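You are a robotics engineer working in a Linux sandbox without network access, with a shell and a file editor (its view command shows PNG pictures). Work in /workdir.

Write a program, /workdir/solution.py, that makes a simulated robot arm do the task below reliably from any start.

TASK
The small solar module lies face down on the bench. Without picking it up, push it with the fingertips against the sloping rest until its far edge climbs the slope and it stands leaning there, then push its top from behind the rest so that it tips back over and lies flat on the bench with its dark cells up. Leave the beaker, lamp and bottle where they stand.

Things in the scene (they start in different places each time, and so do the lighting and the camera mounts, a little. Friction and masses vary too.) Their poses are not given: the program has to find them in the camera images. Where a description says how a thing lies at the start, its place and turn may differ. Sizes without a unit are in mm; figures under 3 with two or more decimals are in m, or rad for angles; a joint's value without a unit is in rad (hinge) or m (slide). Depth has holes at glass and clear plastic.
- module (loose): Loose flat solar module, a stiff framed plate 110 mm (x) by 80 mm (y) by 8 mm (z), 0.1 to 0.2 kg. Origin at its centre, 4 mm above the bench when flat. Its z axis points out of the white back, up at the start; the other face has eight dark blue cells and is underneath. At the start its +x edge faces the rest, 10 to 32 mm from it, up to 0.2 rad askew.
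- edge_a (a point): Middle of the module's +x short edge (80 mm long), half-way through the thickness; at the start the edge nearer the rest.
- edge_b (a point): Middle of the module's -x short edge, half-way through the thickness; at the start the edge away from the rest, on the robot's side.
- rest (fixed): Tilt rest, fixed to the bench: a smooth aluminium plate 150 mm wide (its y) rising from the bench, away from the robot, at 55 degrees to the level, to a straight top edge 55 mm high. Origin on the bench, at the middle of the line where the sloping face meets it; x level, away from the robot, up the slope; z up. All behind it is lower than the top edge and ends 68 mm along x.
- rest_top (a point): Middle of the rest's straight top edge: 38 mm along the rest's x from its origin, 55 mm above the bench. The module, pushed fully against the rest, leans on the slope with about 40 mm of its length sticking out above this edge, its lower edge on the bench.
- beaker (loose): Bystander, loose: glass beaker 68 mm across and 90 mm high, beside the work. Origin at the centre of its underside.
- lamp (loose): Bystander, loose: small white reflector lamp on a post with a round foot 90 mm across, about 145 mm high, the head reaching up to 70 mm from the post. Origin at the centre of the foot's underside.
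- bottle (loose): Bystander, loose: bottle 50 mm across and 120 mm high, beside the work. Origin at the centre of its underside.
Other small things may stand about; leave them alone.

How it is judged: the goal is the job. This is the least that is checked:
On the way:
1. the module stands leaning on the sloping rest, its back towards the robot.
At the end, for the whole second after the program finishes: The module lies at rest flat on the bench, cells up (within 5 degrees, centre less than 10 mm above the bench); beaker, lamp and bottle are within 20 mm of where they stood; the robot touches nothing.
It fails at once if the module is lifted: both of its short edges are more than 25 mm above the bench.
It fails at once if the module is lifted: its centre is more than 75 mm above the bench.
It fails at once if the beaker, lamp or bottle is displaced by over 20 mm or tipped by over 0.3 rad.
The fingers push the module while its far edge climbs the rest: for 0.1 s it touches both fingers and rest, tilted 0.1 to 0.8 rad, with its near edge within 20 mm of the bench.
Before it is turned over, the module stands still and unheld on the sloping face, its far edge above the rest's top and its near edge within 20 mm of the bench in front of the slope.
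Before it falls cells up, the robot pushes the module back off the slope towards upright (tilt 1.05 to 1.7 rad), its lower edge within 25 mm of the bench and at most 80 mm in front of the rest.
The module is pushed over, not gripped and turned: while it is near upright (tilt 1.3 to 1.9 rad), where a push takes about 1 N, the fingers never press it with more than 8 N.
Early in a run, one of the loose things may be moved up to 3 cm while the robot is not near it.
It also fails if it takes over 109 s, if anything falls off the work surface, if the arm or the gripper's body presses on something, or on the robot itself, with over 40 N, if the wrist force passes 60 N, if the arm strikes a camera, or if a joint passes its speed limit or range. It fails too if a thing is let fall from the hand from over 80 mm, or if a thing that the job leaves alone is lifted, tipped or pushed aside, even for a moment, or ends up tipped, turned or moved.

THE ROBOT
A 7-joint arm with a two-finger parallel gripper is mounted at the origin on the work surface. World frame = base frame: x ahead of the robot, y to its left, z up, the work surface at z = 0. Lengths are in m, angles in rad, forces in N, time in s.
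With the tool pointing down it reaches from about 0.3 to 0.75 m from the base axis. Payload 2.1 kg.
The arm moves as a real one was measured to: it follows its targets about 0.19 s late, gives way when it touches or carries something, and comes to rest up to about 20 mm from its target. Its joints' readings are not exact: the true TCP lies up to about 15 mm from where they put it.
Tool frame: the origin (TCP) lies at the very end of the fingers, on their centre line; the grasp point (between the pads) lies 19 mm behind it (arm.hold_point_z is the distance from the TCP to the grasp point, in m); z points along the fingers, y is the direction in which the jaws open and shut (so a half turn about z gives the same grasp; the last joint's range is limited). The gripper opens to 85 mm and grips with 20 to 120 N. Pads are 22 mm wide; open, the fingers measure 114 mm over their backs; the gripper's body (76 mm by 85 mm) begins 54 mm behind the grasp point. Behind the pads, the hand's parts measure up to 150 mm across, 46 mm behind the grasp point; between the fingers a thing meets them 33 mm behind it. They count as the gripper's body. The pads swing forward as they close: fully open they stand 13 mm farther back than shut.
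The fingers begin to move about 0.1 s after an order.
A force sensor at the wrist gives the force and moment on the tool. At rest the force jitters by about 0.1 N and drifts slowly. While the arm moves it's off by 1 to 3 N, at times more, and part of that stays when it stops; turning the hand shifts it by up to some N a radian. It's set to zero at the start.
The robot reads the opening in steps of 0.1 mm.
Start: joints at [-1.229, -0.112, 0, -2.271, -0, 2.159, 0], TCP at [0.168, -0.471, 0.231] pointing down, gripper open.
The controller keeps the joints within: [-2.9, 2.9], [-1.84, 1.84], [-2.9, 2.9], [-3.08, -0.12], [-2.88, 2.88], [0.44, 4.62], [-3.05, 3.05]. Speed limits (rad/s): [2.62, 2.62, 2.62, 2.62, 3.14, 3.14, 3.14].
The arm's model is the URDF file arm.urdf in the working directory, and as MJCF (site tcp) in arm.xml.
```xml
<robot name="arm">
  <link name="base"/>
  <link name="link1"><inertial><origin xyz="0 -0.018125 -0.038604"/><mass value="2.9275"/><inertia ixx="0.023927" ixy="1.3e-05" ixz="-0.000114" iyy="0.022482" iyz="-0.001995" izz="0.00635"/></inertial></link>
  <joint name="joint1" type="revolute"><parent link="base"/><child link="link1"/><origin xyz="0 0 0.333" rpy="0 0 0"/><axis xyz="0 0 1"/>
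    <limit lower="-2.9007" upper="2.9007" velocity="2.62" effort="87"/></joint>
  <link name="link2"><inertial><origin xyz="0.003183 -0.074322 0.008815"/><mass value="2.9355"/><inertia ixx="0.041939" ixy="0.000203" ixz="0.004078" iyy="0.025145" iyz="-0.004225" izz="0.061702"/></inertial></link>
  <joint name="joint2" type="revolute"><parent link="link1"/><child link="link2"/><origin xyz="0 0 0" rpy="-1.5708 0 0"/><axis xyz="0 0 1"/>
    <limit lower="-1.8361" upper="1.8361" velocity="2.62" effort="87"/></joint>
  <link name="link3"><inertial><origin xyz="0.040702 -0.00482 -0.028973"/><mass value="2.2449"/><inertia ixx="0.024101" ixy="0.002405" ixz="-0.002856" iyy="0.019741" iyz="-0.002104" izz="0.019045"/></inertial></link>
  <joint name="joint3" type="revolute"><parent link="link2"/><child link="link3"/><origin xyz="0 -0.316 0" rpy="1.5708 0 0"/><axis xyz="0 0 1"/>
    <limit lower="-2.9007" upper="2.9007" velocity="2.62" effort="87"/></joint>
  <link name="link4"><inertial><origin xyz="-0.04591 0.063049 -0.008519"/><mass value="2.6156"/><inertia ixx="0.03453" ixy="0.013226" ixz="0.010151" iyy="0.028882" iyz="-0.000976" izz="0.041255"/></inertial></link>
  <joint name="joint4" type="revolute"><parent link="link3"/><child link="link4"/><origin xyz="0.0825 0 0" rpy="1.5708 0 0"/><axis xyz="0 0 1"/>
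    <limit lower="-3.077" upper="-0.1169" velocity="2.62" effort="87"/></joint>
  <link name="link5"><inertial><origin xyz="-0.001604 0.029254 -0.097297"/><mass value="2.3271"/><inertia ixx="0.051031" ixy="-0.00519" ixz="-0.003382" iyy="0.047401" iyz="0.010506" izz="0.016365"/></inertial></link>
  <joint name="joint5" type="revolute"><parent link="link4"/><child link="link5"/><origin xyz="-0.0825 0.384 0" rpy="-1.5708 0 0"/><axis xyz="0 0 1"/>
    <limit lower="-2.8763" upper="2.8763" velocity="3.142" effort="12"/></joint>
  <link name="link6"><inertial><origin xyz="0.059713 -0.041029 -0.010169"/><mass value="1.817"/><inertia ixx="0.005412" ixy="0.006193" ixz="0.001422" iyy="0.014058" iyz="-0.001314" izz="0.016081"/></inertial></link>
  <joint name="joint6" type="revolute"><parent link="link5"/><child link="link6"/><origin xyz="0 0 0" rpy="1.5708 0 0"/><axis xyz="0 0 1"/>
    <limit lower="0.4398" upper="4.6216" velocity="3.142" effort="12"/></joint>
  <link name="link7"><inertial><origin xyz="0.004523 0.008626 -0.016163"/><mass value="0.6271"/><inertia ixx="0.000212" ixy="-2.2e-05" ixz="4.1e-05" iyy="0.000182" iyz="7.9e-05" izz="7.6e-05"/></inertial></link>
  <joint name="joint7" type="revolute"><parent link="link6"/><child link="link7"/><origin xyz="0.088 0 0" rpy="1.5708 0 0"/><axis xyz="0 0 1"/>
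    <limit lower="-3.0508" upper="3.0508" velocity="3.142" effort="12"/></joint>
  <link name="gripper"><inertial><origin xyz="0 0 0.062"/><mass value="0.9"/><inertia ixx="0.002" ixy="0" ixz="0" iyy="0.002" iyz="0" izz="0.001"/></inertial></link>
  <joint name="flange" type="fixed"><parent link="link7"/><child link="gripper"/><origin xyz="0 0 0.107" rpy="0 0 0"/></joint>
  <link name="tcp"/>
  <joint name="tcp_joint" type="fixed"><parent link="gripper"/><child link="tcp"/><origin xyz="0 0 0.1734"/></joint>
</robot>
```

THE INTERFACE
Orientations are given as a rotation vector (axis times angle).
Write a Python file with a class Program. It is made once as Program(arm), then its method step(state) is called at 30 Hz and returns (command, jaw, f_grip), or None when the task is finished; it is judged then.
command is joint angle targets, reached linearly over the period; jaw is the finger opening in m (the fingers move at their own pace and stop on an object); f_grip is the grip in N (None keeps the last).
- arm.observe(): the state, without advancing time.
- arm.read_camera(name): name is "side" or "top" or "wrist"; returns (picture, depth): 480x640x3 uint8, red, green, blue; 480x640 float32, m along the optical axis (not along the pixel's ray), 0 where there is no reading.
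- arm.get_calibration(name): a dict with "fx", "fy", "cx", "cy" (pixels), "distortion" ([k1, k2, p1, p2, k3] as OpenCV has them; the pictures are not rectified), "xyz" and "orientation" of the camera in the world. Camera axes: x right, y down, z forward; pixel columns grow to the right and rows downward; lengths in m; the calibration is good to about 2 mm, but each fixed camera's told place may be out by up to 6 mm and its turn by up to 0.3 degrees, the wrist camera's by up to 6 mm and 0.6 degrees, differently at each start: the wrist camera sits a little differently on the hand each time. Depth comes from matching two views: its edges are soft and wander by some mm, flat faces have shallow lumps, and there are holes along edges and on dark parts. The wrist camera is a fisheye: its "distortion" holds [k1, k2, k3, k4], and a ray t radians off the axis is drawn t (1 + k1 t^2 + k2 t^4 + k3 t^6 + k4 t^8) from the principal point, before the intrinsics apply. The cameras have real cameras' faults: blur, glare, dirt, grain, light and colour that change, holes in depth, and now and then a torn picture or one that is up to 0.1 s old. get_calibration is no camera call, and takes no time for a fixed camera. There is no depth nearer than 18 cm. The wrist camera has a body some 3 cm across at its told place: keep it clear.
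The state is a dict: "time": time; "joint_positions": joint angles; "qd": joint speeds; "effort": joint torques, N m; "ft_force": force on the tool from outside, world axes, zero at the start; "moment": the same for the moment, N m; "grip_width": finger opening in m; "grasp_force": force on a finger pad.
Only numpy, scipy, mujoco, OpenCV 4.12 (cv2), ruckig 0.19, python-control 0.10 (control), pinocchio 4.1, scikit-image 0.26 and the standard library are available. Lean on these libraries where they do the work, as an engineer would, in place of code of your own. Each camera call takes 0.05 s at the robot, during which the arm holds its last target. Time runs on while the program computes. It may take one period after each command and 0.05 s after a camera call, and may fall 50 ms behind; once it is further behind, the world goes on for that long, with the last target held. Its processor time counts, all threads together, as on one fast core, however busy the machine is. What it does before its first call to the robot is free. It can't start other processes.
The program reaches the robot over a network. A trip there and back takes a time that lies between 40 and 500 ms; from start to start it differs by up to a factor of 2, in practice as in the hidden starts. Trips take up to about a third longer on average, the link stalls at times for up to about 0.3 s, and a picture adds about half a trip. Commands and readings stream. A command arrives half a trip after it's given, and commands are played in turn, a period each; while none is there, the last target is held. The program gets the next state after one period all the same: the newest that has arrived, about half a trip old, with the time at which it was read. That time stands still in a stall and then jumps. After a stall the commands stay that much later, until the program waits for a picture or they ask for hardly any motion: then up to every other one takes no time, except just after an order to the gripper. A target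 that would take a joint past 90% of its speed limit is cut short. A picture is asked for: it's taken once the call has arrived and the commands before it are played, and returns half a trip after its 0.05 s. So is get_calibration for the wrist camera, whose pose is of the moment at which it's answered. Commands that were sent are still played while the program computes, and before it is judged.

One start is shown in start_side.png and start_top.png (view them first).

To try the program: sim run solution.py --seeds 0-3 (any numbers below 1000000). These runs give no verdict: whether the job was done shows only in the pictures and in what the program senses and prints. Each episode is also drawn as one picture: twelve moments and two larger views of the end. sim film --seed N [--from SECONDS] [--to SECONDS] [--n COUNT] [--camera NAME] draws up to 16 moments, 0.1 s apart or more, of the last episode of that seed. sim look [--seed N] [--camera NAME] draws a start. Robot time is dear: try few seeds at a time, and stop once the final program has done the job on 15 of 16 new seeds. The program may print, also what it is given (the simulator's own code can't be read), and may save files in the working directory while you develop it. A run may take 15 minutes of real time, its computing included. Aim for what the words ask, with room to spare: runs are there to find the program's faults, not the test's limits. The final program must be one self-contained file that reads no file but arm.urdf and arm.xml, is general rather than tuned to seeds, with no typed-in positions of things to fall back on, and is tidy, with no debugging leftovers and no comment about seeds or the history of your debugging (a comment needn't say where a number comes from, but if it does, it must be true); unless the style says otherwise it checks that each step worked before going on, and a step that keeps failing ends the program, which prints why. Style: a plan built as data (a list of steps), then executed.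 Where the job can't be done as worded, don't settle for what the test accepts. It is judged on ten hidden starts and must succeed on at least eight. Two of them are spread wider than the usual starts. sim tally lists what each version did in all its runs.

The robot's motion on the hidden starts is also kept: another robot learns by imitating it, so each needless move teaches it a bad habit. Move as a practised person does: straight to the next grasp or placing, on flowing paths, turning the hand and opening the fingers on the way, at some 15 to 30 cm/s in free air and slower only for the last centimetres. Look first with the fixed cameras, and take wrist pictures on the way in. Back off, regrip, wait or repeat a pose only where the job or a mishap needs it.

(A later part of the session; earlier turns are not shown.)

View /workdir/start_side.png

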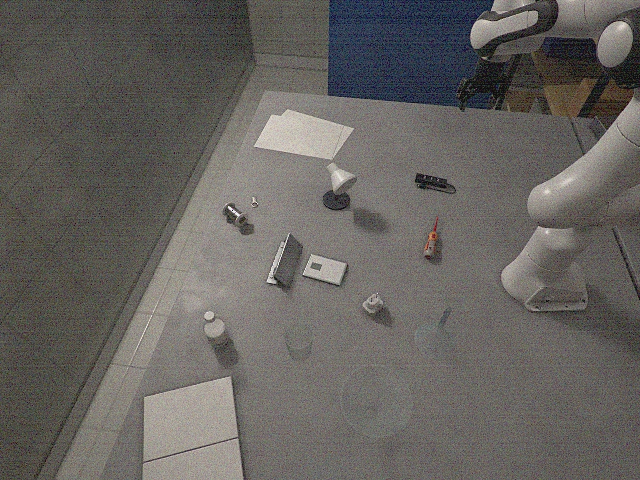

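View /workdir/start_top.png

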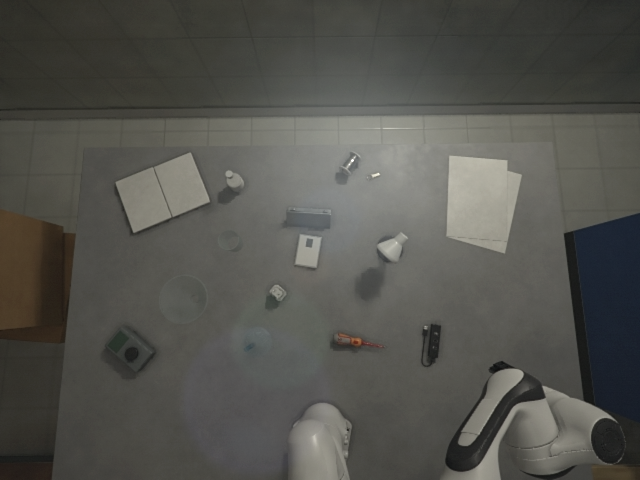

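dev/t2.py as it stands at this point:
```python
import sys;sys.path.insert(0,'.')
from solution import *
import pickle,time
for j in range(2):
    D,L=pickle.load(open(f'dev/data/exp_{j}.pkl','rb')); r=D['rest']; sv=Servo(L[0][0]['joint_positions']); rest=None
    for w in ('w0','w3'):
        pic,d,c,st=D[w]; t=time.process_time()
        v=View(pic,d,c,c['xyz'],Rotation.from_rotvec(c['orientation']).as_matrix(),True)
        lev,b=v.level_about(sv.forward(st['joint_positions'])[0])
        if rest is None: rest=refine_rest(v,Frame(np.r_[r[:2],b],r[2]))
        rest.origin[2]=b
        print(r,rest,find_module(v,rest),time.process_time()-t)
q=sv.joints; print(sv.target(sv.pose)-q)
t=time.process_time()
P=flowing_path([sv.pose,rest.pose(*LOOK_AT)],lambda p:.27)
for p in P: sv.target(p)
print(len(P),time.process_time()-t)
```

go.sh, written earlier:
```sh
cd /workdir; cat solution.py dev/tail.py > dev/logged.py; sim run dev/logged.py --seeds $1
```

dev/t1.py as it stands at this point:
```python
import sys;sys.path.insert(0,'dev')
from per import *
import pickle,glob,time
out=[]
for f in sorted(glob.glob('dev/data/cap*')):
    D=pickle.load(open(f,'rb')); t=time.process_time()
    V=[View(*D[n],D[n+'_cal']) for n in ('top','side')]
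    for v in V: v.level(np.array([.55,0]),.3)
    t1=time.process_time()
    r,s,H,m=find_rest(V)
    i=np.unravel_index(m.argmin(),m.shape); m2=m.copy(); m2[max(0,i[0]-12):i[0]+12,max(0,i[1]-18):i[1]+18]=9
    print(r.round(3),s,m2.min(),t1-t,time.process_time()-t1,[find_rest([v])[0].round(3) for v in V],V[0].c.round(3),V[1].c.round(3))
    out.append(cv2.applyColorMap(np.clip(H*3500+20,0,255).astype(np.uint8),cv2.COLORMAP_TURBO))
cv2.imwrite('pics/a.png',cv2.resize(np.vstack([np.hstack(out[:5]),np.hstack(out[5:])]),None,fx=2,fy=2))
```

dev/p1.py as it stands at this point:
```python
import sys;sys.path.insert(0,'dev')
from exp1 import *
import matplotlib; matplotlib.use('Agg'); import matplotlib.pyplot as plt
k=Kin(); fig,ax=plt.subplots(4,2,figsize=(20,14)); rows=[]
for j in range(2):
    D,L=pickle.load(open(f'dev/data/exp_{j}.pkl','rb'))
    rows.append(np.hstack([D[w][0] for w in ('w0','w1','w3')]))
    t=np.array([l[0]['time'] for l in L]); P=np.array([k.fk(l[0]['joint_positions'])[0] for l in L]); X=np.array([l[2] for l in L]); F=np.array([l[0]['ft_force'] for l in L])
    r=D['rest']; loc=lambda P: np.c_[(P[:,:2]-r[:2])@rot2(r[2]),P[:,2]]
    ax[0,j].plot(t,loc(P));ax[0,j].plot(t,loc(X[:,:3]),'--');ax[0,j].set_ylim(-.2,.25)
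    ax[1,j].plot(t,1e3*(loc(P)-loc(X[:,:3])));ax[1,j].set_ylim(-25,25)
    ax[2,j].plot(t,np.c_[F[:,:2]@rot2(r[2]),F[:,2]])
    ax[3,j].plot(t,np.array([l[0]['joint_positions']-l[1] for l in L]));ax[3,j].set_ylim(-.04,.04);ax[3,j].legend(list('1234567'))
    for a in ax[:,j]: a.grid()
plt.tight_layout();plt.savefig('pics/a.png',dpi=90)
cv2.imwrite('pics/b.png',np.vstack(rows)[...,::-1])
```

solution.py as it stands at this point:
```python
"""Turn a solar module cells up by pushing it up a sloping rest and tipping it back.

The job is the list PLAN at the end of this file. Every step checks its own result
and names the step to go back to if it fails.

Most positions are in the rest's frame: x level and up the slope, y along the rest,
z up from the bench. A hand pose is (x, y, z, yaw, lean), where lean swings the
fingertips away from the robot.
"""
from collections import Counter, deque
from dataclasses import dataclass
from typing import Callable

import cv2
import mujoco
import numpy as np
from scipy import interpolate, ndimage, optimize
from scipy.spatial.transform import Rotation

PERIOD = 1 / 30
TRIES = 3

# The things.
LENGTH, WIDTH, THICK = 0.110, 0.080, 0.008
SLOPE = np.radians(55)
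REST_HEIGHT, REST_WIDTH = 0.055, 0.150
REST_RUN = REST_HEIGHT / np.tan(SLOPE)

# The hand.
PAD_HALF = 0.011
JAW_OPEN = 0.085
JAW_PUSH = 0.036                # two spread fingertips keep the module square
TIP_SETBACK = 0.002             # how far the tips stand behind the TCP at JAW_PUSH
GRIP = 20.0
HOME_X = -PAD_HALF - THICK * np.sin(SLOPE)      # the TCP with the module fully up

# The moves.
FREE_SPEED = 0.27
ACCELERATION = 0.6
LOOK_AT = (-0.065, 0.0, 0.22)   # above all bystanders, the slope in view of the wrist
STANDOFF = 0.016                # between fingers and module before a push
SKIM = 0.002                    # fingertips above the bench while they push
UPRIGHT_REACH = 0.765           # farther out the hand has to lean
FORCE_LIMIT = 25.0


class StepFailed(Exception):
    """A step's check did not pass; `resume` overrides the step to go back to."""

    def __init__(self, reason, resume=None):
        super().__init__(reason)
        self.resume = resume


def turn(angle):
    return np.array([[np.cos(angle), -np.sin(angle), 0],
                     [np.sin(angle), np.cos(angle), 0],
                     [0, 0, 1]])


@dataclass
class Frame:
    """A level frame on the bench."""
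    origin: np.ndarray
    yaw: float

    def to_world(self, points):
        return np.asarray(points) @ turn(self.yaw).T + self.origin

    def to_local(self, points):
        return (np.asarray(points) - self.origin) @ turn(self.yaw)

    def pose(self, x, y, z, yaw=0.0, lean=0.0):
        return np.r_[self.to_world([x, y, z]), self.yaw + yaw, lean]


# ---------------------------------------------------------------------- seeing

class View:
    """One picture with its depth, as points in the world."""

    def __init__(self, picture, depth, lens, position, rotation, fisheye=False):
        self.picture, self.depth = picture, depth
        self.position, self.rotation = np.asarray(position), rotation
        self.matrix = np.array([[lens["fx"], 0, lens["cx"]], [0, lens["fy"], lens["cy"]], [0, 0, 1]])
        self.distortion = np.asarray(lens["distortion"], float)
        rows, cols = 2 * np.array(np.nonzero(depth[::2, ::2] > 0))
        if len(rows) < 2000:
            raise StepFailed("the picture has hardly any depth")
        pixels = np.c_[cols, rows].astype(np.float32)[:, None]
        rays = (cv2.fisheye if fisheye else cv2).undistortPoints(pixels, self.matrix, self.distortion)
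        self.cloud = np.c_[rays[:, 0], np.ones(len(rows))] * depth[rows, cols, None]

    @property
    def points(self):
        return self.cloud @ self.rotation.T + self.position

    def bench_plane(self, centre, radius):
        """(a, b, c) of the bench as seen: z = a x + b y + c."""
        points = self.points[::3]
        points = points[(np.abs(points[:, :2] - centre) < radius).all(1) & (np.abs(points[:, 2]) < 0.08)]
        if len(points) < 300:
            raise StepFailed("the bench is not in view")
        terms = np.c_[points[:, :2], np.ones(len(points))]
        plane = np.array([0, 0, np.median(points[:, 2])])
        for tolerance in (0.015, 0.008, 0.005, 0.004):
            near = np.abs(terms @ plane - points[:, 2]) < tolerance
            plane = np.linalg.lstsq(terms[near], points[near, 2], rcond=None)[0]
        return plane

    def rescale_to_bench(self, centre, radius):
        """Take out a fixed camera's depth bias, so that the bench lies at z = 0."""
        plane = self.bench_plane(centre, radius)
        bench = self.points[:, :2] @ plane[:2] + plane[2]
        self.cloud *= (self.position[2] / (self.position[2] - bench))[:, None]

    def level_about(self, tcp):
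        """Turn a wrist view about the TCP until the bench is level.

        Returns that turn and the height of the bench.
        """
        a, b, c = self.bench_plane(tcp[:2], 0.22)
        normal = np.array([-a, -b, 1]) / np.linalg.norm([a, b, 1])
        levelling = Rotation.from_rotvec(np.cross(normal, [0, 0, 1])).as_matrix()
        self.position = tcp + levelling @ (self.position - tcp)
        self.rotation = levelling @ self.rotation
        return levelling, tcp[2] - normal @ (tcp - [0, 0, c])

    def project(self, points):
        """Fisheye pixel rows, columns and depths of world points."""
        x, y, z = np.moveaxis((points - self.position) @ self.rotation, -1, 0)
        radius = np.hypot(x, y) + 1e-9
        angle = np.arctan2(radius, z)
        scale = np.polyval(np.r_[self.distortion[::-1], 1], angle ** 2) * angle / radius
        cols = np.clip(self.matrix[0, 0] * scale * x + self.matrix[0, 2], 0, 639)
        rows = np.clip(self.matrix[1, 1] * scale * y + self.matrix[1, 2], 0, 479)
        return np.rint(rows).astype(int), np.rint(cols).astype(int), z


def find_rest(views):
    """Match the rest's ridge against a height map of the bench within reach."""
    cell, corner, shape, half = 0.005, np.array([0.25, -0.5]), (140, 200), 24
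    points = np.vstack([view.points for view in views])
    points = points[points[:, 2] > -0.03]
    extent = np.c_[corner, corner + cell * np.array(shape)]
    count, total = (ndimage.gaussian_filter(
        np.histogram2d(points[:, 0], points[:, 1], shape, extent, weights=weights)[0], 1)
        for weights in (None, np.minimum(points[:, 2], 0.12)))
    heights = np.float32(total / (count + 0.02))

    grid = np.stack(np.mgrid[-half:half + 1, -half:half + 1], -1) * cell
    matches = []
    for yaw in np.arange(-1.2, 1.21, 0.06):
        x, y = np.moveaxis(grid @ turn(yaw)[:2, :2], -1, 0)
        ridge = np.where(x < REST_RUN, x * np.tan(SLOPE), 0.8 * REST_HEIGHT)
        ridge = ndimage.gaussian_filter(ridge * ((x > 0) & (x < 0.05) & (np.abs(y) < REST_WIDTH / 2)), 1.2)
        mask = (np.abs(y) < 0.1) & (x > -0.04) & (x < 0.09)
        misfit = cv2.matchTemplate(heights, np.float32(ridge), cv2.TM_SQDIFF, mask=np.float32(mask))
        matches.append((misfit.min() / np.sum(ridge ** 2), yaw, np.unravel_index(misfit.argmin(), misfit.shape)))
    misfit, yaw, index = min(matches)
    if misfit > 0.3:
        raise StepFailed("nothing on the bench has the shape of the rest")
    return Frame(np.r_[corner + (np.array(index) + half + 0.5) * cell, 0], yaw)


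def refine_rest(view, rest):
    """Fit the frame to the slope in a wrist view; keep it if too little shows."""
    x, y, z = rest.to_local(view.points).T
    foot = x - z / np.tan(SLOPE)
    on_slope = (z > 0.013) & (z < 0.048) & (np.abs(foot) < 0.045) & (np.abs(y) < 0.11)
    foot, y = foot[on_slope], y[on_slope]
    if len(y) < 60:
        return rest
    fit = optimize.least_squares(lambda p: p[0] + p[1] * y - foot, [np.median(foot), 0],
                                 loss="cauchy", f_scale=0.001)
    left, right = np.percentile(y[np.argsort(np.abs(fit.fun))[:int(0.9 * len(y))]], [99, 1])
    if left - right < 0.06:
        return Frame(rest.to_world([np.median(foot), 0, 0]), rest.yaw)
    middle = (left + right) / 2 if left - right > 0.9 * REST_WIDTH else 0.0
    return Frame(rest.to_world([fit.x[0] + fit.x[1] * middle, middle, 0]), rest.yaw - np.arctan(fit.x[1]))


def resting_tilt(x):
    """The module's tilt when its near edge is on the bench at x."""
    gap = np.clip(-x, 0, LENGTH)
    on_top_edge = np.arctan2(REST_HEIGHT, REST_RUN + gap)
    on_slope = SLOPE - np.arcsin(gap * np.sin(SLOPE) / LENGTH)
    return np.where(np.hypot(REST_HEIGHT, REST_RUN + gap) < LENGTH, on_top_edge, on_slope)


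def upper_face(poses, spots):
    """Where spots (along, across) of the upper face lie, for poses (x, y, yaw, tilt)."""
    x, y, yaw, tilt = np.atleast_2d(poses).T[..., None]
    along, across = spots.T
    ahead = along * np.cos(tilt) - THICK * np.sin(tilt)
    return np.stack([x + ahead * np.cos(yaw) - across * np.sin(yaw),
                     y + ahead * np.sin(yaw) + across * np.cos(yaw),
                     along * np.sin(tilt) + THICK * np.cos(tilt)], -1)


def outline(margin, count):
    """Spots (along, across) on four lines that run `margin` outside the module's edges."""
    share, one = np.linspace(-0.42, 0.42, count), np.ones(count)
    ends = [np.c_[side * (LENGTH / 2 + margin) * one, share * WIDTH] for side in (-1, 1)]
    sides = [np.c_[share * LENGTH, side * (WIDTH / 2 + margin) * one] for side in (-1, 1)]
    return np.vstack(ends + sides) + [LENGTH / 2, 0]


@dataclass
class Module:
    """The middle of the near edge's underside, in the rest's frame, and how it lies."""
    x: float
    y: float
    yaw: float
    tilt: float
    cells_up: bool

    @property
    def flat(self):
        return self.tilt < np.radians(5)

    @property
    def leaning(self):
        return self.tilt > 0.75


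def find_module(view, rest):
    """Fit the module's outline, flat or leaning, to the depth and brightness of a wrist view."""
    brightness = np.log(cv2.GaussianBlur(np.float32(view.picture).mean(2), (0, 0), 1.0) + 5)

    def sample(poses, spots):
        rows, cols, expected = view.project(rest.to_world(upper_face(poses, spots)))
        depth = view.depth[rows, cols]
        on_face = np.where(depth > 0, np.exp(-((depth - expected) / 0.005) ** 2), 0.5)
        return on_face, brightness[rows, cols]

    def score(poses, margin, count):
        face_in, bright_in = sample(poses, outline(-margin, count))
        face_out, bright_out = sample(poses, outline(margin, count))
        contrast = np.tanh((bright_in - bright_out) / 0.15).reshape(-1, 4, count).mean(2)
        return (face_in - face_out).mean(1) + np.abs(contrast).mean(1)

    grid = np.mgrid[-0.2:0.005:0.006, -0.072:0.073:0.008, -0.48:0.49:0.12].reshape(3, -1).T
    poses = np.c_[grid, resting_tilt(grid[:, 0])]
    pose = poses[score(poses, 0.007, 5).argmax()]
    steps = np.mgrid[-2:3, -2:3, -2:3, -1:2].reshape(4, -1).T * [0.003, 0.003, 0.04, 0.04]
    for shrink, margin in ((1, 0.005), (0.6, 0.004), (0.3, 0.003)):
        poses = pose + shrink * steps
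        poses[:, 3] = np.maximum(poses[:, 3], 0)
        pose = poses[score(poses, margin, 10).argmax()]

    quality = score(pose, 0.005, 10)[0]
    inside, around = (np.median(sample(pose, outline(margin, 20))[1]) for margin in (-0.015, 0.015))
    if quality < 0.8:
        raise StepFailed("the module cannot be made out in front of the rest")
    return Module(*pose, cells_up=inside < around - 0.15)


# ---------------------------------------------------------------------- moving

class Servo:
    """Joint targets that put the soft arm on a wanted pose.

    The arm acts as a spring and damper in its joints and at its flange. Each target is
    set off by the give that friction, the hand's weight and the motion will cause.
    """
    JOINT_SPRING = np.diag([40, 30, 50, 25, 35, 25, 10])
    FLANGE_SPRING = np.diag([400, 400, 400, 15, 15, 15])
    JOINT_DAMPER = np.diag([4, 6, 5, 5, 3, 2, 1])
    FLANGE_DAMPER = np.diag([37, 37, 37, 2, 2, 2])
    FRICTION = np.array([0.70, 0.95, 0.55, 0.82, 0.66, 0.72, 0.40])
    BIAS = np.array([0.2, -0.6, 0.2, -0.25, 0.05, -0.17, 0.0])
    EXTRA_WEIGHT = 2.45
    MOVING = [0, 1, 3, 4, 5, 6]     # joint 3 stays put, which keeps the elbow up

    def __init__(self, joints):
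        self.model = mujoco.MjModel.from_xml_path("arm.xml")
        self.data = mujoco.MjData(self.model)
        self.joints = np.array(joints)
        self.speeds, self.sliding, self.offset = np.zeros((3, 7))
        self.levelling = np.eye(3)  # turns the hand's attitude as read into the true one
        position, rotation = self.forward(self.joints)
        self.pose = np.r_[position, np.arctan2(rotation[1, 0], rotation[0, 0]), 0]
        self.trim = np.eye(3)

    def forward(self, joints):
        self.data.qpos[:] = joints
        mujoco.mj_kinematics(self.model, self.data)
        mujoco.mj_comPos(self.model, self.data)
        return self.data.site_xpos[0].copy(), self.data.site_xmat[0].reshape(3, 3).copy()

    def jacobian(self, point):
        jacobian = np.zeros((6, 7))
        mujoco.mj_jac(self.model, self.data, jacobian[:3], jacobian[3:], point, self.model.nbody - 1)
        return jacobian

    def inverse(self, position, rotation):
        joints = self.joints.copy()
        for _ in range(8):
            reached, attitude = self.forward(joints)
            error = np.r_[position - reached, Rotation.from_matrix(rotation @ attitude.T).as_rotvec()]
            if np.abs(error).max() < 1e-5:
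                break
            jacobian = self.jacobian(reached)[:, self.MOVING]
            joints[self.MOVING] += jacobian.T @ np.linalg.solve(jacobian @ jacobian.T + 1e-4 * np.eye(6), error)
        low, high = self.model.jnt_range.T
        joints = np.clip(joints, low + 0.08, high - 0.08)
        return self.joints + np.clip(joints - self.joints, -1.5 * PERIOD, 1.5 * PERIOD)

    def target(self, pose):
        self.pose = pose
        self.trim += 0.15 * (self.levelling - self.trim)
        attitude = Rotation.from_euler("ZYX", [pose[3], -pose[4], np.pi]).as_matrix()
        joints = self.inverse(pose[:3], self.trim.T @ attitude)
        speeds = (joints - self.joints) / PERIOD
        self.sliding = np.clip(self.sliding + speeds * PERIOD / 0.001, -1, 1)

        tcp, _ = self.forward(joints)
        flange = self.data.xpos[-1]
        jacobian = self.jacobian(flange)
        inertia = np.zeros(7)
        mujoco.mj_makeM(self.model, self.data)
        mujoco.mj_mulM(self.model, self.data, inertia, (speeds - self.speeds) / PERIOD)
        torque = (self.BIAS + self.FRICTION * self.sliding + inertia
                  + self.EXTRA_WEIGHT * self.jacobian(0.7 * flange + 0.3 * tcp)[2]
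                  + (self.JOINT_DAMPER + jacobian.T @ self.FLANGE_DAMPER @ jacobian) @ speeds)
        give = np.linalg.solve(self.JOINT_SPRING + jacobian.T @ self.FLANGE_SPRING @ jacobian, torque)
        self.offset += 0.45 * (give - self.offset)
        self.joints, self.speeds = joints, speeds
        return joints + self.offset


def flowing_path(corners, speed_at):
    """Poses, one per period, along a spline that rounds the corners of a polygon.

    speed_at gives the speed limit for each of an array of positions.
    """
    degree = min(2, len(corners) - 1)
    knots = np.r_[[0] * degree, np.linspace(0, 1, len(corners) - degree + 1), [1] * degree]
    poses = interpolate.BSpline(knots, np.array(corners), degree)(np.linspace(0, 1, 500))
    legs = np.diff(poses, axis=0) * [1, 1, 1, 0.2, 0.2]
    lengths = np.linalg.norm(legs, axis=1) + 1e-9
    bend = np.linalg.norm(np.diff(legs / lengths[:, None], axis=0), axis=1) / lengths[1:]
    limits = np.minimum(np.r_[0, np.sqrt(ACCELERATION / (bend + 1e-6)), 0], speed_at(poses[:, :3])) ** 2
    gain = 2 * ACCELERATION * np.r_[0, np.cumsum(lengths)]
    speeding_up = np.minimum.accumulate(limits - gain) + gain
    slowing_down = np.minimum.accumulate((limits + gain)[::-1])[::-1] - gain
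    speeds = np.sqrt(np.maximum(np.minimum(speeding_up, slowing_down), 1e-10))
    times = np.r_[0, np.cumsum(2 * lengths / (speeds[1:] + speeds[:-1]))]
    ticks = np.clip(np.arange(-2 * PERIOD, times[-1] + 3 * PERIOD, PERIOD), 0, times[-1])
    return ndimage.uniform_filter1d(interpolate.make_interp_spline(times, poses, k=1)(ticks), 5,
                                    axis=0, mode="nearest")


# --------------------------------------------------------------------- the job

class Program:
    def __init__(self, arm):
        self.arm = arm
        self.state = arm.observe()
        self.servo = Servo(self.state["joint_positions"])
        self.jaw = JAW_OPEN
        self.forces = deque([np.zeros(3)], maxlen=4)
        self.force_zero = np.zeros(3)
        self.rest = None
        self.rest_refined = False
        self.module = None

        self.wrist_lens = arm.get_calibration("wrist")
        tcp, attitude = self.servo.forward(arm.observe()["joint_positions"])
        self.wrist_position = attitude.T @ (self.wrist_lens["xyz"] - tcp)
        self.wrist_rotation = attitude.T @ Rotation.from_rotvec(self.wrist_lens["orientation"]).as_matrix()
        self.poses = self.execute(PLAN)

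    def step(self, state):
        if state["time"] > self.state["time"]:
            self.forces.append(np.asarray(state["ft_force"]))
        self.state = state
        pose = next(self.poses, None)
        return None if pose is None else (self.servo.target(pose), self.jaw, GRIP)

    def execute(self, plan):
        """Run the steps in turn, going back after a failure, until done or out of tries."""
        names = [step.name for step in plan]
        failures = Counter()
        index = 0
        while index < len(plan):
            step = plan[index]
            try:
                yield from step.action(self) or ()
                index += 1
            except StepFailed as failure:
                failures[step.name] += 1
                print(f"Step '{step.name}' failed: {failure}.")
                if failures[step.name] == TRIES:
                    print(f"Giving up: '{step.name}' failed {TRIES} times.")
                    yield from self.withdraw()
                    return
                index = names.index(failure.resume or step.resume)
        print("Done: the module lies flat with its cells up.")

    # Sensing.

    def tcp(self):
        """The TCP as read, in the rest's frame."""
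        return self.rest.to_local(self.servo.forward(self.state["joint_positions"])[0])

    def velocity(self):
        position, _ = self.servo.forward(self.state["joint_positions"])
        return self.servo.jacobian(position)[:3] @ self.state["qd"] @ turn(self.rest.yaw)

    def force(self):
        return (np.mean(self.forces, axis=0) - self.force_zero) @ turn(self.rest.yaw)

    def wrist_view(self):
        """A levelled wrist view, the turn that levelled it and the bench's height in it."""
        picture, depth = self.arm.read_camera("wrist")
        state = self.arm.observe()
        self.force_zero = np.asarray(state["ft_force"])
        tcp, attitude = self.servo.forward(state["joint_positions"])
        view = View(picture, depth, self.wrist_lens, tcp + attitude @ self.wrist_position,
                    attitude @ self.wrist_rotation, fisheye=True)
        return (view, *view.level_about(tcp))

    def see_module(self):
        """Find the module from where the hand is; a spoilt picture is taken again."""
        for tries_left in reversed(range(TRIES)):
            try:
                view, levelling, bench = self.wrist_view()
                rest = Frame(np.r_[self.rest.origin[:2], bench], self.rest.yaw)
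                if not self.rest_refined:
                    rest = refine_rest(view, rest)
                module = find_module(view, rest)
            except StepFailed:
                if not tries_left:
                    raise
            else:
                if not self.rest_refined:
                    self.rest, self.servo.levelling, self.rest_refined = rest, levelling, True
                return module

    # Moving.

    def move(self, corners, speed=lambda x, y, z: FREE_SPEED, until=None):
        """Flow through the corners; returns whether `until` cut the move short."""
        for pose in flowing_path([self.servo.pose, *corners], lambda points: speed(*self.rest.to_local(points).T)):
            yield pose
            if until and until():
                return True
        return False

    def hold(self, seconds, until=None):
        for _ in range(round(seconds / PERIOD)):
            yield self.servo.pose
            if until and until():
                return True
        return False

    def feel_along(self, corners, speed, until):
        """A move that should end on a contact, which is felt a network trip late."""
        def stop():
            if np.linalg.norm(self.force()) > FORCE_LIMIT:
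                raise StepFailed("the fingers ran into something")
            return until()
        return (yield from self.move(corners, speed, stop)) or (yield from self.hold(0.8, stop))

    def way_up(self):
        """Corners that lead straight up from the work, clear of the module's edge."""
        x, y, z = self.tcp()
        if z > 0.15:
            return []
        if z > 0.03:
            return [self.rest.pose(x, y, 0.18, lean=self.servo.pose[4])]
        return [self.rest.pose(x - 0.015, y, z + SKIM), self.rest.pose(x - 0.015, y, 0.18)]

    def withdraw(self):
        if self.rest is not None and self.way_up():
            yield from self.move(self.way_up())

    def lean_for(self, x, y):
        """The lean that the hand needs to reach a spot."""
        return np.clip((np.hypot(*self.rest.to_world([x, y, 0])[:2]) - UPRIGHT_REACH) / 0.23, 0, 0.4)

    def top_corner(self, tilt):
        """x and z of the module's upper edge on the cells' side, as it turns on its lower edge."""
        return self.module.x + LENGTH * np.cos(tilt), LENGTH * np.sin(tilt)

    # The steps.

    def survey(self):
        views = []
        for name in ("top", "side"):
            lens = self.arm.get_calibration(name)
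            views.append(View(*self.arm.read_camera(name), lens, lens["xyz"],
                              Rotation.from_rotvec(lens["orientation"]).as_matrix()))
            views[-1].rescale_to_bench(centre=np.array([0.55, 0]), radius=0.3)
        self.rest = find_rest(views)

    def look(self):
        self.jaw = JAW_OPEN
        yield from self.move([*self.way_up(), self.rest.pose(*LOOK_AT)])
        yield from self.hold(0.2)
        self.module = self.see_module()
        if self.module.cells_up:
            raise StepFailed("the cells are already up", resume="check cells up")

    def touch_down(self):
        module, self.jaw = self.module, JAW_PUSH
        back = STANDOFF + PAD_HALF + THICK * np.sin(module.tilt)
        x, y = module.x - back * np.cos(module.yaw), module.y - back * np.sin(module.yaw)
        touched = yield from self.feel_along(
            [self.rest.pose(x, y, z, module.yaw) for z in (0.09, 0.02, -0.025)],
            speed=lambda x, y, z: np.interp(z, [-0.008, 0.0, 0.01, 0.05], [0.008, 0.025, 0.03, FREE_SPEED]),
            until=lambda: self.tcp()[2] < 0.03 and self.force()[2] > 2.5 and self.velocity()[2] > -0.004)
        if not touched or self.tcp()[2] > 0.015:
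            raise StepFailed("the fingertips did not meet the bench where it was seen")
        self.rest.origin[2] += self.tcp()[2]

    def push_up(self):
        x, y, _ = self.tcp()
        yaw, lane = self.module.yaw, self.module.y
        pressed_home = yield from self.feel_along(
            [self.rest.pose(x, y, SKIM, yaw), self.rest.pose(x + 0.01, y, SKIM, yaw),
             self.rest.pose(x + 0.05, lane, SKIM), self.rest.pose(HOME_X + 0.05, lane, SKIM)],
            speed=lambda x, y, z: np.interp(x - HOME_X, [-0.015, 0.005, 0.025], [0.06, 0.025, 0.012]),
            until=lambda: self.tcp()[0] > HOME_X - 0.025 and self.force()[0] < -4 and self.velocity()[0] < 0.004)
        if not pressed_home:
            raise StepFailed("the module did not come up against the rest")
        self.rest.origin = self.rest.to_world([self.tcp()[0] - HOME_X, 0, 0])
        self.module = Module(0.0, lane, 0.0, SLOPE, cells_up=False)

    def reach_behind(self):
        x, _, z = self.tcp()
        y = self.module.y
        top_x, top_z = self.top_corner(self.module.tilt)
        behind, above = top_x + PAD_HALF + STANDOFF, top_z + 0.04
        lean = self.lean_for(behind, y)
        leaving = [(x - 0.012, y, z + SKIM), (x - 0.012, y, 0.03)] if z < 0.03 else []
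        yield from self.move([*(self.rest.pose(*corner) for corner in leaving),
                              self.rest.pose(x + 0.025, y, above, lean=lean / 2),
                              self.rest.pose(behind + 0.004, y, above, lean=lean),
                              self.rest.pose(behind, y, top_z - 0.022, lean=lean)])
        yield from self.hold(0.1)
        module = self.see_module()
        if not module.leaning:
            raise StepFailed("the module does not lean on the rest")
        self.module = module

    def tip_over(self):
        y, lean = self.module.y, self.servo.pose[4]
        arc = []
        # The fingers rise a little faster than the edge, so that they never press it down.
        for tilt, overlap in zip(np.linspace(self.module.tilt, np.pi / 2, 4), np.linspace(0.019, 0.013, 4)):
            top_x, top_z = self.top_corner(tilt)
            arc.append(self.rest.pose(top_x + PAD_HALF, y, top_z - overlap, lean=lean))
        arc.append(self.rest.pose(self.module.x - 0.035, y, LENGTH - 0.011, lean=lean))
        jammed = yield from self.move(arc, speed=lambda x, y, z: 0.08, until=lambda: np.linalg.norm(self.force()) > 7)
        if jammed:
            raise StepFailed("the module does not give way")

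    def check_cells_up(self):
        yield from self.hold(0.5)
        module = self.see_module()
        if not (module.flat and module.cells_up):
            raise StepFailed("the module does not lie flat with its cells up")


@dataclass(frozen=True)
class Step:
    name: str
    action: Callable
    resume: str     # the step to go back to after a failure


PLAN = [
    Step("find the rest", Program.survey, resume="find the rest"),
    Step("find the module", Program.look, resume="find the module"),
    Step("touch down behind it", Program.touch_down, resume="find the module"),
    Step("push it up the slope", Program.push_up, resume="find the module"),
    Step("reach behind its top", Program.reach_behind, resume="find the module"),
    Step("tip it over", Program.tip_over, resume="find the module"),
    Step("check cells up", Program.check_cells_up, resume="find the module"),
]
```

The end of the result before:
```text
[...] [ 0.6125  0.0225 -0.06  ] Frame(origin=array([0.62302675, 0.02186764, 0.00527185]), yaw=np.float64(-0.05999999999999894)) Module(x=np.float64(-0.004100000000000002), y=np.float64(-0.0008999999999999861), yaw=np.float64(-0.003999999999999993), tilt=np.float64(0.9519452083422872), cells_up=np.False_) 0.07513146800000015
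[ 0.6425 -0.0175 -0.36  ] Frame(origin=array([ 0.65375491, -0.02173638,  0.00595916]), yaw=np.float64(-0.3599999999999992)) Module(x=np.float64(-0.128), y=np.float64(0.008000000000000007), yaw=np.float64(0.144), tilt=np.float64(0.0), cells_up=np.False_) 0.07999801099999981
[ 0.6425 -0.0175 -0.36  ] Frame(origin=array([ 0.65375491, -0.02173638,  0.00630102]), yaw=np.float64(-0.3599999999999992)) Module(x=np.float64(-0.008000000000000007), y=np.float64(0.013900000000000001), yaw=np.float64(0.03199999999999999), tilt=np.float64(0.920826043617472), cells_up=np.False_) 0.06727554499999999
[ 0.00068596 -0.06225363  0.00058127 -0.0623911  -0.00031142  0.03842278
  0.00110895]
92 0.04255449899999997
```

```bash
cd /workdir; python - <<'E'
s=open('solution.py').read()
def rep(a,b):
    global s
    assert s.count(a)==1,a
    s=s.replace(a,b)
rep("TIP_SETBACK = 0.002             # how far the tips stand behind the TCP at JAW_PUSH\n","")
rep("        self.trim = np.eye(3)\n","        self.trim = hand_attitude(self.pose) @ rotation.T   # eases towards the levelling\n")
rep("self.trim += 0.15 *","self.trim += 0.07 *")
rep('''        attitude = Rotation.from_euler("ZYX", [pose[3], -pose[4], np.pi]).as_matrix()
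        joints = self.inverse(pose[:3], self.trim.T @ attitude)
''','''        joints = self.inverse(pose[:3], self.trim.T @ hand_attitude(pose))
''')
rep('''class Servo:
''','''def hand_attitude(pose):
    return Rotation.from_euler("ZYX", [pose[3], -pose[4], np.pi]).as_matrix()


class Servo:
''')
rep('''        self.rest = None
        self.rest_refined = False
''','''        self.rest = None        # the frame to move in, corrected by each look and touch
        self.seen_rest = None   # the same frame as the wrist camera has it
''')
rep('''                rest = Frame(np.r_[self.rest.origin[:2], bench], self.rest.yaw)
                if not self.rest_refined:
                    rest = refine_rest(view, rest)
''','''                rest = (self.seen_rest or self.rest).at_height(bench)
                if self.seen_rest is None:
                    rest = refine_rest(view, rest)
''')
rep('''                if not self.rest_refined:
                    self.rest, self.servo.levelling, self.rest_refined = rest, levelling, True
''','''                if self.seen_rest is None:
                    self.rest, self.seen_rest, self.servo.levelling = rest, rest, levelling
''')
rep("self.rest.origin[2] += self.tcp()[2]","self.rest = self.rest.shifted(z=self.tcp()[2])")
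rep("self.rest.origin = self.rest.to_world([self.tcp()[0] - HOME_X, 0, 0])","self.rest = self.rest.shifted(x=self.tcp()[0] - HOME_X)")
rep('''    def pose(self, x, y, z,''','''    def shifted(self, x=0.0, y=0.0, z=0.0, yaw=0.0):
        return Frame(self.to_world([x, y, z]), self.yaw + yaw)

    def at_height(self, z):
        return self.shifted(z=z - self.origin[2])

    def pose(self, x, y, z,''')
rep("Frame(rest.to_world([np.median(foot), 0, 0]), rest.yaw)","rest.shifted(x=np.median(foot))")
rep("Frame(rest.to_world([fit.x[0] + fit.x[1] * middle, middle, 0]), rest.yaw - np.arctan(fit.x[1]))","rest.shifted(x=fit.x[0] + fit.x[1] * middle, y=middle, yaw=-np.arctan(fit.x[1]))")
open('solution.py','w').write(s)
E
python dev/t2.py | tail -3; bash dev/go.sh 2-3
cat > dev/plot.py <<'E'
import sys;sys.path.insert(0,'.')
from solution import *
import pickle
import matplotlib; matplotlib.use('Agg'); import matplotlib.pyplot as plt
ids=sys.argv[1:]; fig,ax=plt.subplots(4,len(ids),figsize=(10*len(ids),15),squeeze=False); rows=[]
for j,n in enumerate(ids):
    L,S,_,o,yaw=pickle.load(open(f'dev/data/run_{n}.pkl','rb')); F=Frame(o,yaw); sv=Servo(L[0][0]['joint_positions'])
    t=np.array([l[0]['time'] for l in L]); P=F.to_local([sv.forward(l[0]['joint_positions'])[0] for l in L]); X=F.to_local([l[2][:3] for l in L]); f=np.array([l[0]['ft_force'] for l in L])@turn(yaw)
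    ax[0,j].plot(P[:,0],P[:,2],'.-');ax[0,j].plot(X[:,0],X[:,2]);ax[0,j].plot([0,REST_RUN,REST_RUN],[0,.055,0],'k');ax[0,j].plot([0,.063,.0565,-.0065,0],[0,.09,.0947,.0046,0],'g');ax[0,j].set_xlim(-.2,.15);ax[0,j].set_aspect('equal')
    ax[1,j].plot(t,P);ax[1,j].plot(t,X,'--');ax[1,j].set_ylim(-.2,.24)
    ax[2,j].plot(t,f)
    m=P[:,2]<.02; ax[3,j].plot(P[m,0]*1e3,P[m,2]*1e3,'.-');ax[3,j].plot(P[m,0]*1e3,f[m,0]);ax[3,j].plot(P[m,0]*1e3,f[m,2]);ax[3,j].set_ylim(-10,12)
    for a in ax[:,j]: a.grid()
    r=[]
    for s in S[:3]:
        v=View(s[1],s[2],s[3],s[4],s[5],True); R=Frame(s[6],s[7]); im=s[1].copy(); im[(s[2]==0)&(np.indices(s[2].shape).sum(0)%6==0)]=(255,0,0)
        try:
            m=find_module(v,R); a,b,_=v.project(R.to_world(upper_face([m.x,m.y,m.yaw,m.tilt],outline(0,12))))
            for y,x in zip(a[0],b[0]): cv2.circle(im,(int(x),int(y)),1,(0,255,0),-1)
        except StepFailed as e: print(e)
        r.append(im)
    rows.append(np.hstack(r+[r[0]*0]*(3-len(r))))
plt.tight_layout();plt.savefig('pics/a.png',dpi=90); cv2.imwrite('pics/b.png',np.vstack(rows)[...,::-1])
E
python dev/plot.py 0 1
```

View /workdir/pics/a.png

View /workdir/pics/b.png

```text
[ 0.00040235 -0.01338816  0.00032167 -0.00999356  0.00036138  0.00613753
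  0.00032997]
92 0.04790555399999996
seed 2: ran (20.32 s, 0.05 s of it while the program computed)
  peaks (forces smoothed over 0.04 s; joint_speed as a share of its limit): {'wrist_N': 10.34, 'joint_speed': 0.41}
  printed:
    0.33 find the rest 
    1.97 find the module ('rest', [0.6675, -0.1025, 0.0], 0.06, 'tcp', [-0.5213, -0.3374, 0.228])
       module [-0.1289, 0.0193, -0.176, 0.0] False bench 0.0030
    5.97 touch down behind it ('rest', [0.6686, -0.1019, 0.003], 0.043, 'tcp', [-0.0928, -0.0202, 0.2179])
    8.54 push it up the slope ('rest', [0.6686, -0.1019, 0.0042], 0.043, 'tcp', [-0.1559, 0.0249, 0.0])
    12.35 reach behind its top ('rest', [0.6671, -0.102, 0.0042], 0.043, 'tcp', [-0.0176, 0.0193, 0.0017])
       module [0.0028, 0.016, 0.012, 0.9199] False bench 0.0054
    15.55 tip it over ('rest', [0.6671, -0.102, 0.0042], 0.043, 'tcp', [0.0731, 0.0197, 0.1269])
    17.48 check cells up ('rest', [0.6671, -0.102, 0.0042], 0.043, 'tcp', [0.0071, 0.0167, 0.0956])
       module [-0.1169, 0.019, 0.012, 0.0] True bench 0.0039
    Done: the module lies flat with its cells up.
    level [0.024 0.017 0.   ]
    log 1
seed 3: ran (19.79 s, 0.12 s of it while the program computed)
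  peaks (forces smoothed over 0.04 s; joint_speed as a share of its limit): {'wrist_N': 9.06, 'joint_speed': 0.3}
  printed:
    0.21 find the rest 
    1.58 find the module ('rest', [0.5825, 0.0075, 0.0], -0.24, 'tcp', [-0.2896, -0.563, 0.228])
       module [-0.14, 0.0041, -0.132, 0.0] False bench 0.0076
    5.54 touch down behind it ('rest', [0.584, 0.0076, 0.0076], -0.203, 'tcp', [-0.0815, -0.0308, 0.2131])
    8.26 push it up the slope ('rest', [0.584, 0.0076, 0.0035], -0.203, 'tcp', [-0.1672, 0.0074, 0.0])
    12.15 reach behind its top ('rest', [0.5862, 0.0072, 0.0035], -0.203, 'tcp', [-0.0176, 0.0036, 0.0018])
       module [0.004, 0.0057, 0.04, 0.9719] False bench 0.0090
    14.93 tip it over ('rest', [0.5862, 0.0072, 0.0035], -0.203, 'tcp', [0.0768, 0.0036, 0.1246])
    16.97 check cells up ('rest', [0.5862, 0.0072, 0.0035], -0.203, 'tcp', [0.0044, 0.0053, 0.0962])
       module [-0.1169, 0.0059, 0.028, 0.0] True bench 0.0078
    Done: the module lies flat with its cells up.
    level [0.027 0.024 0.   ]
    log 0
seed 2 drawn, picture: /workdir/pics/film_14_2.png
seed 3 drawn, picture: /workdir/pics/film_14_3.png
2 run
```

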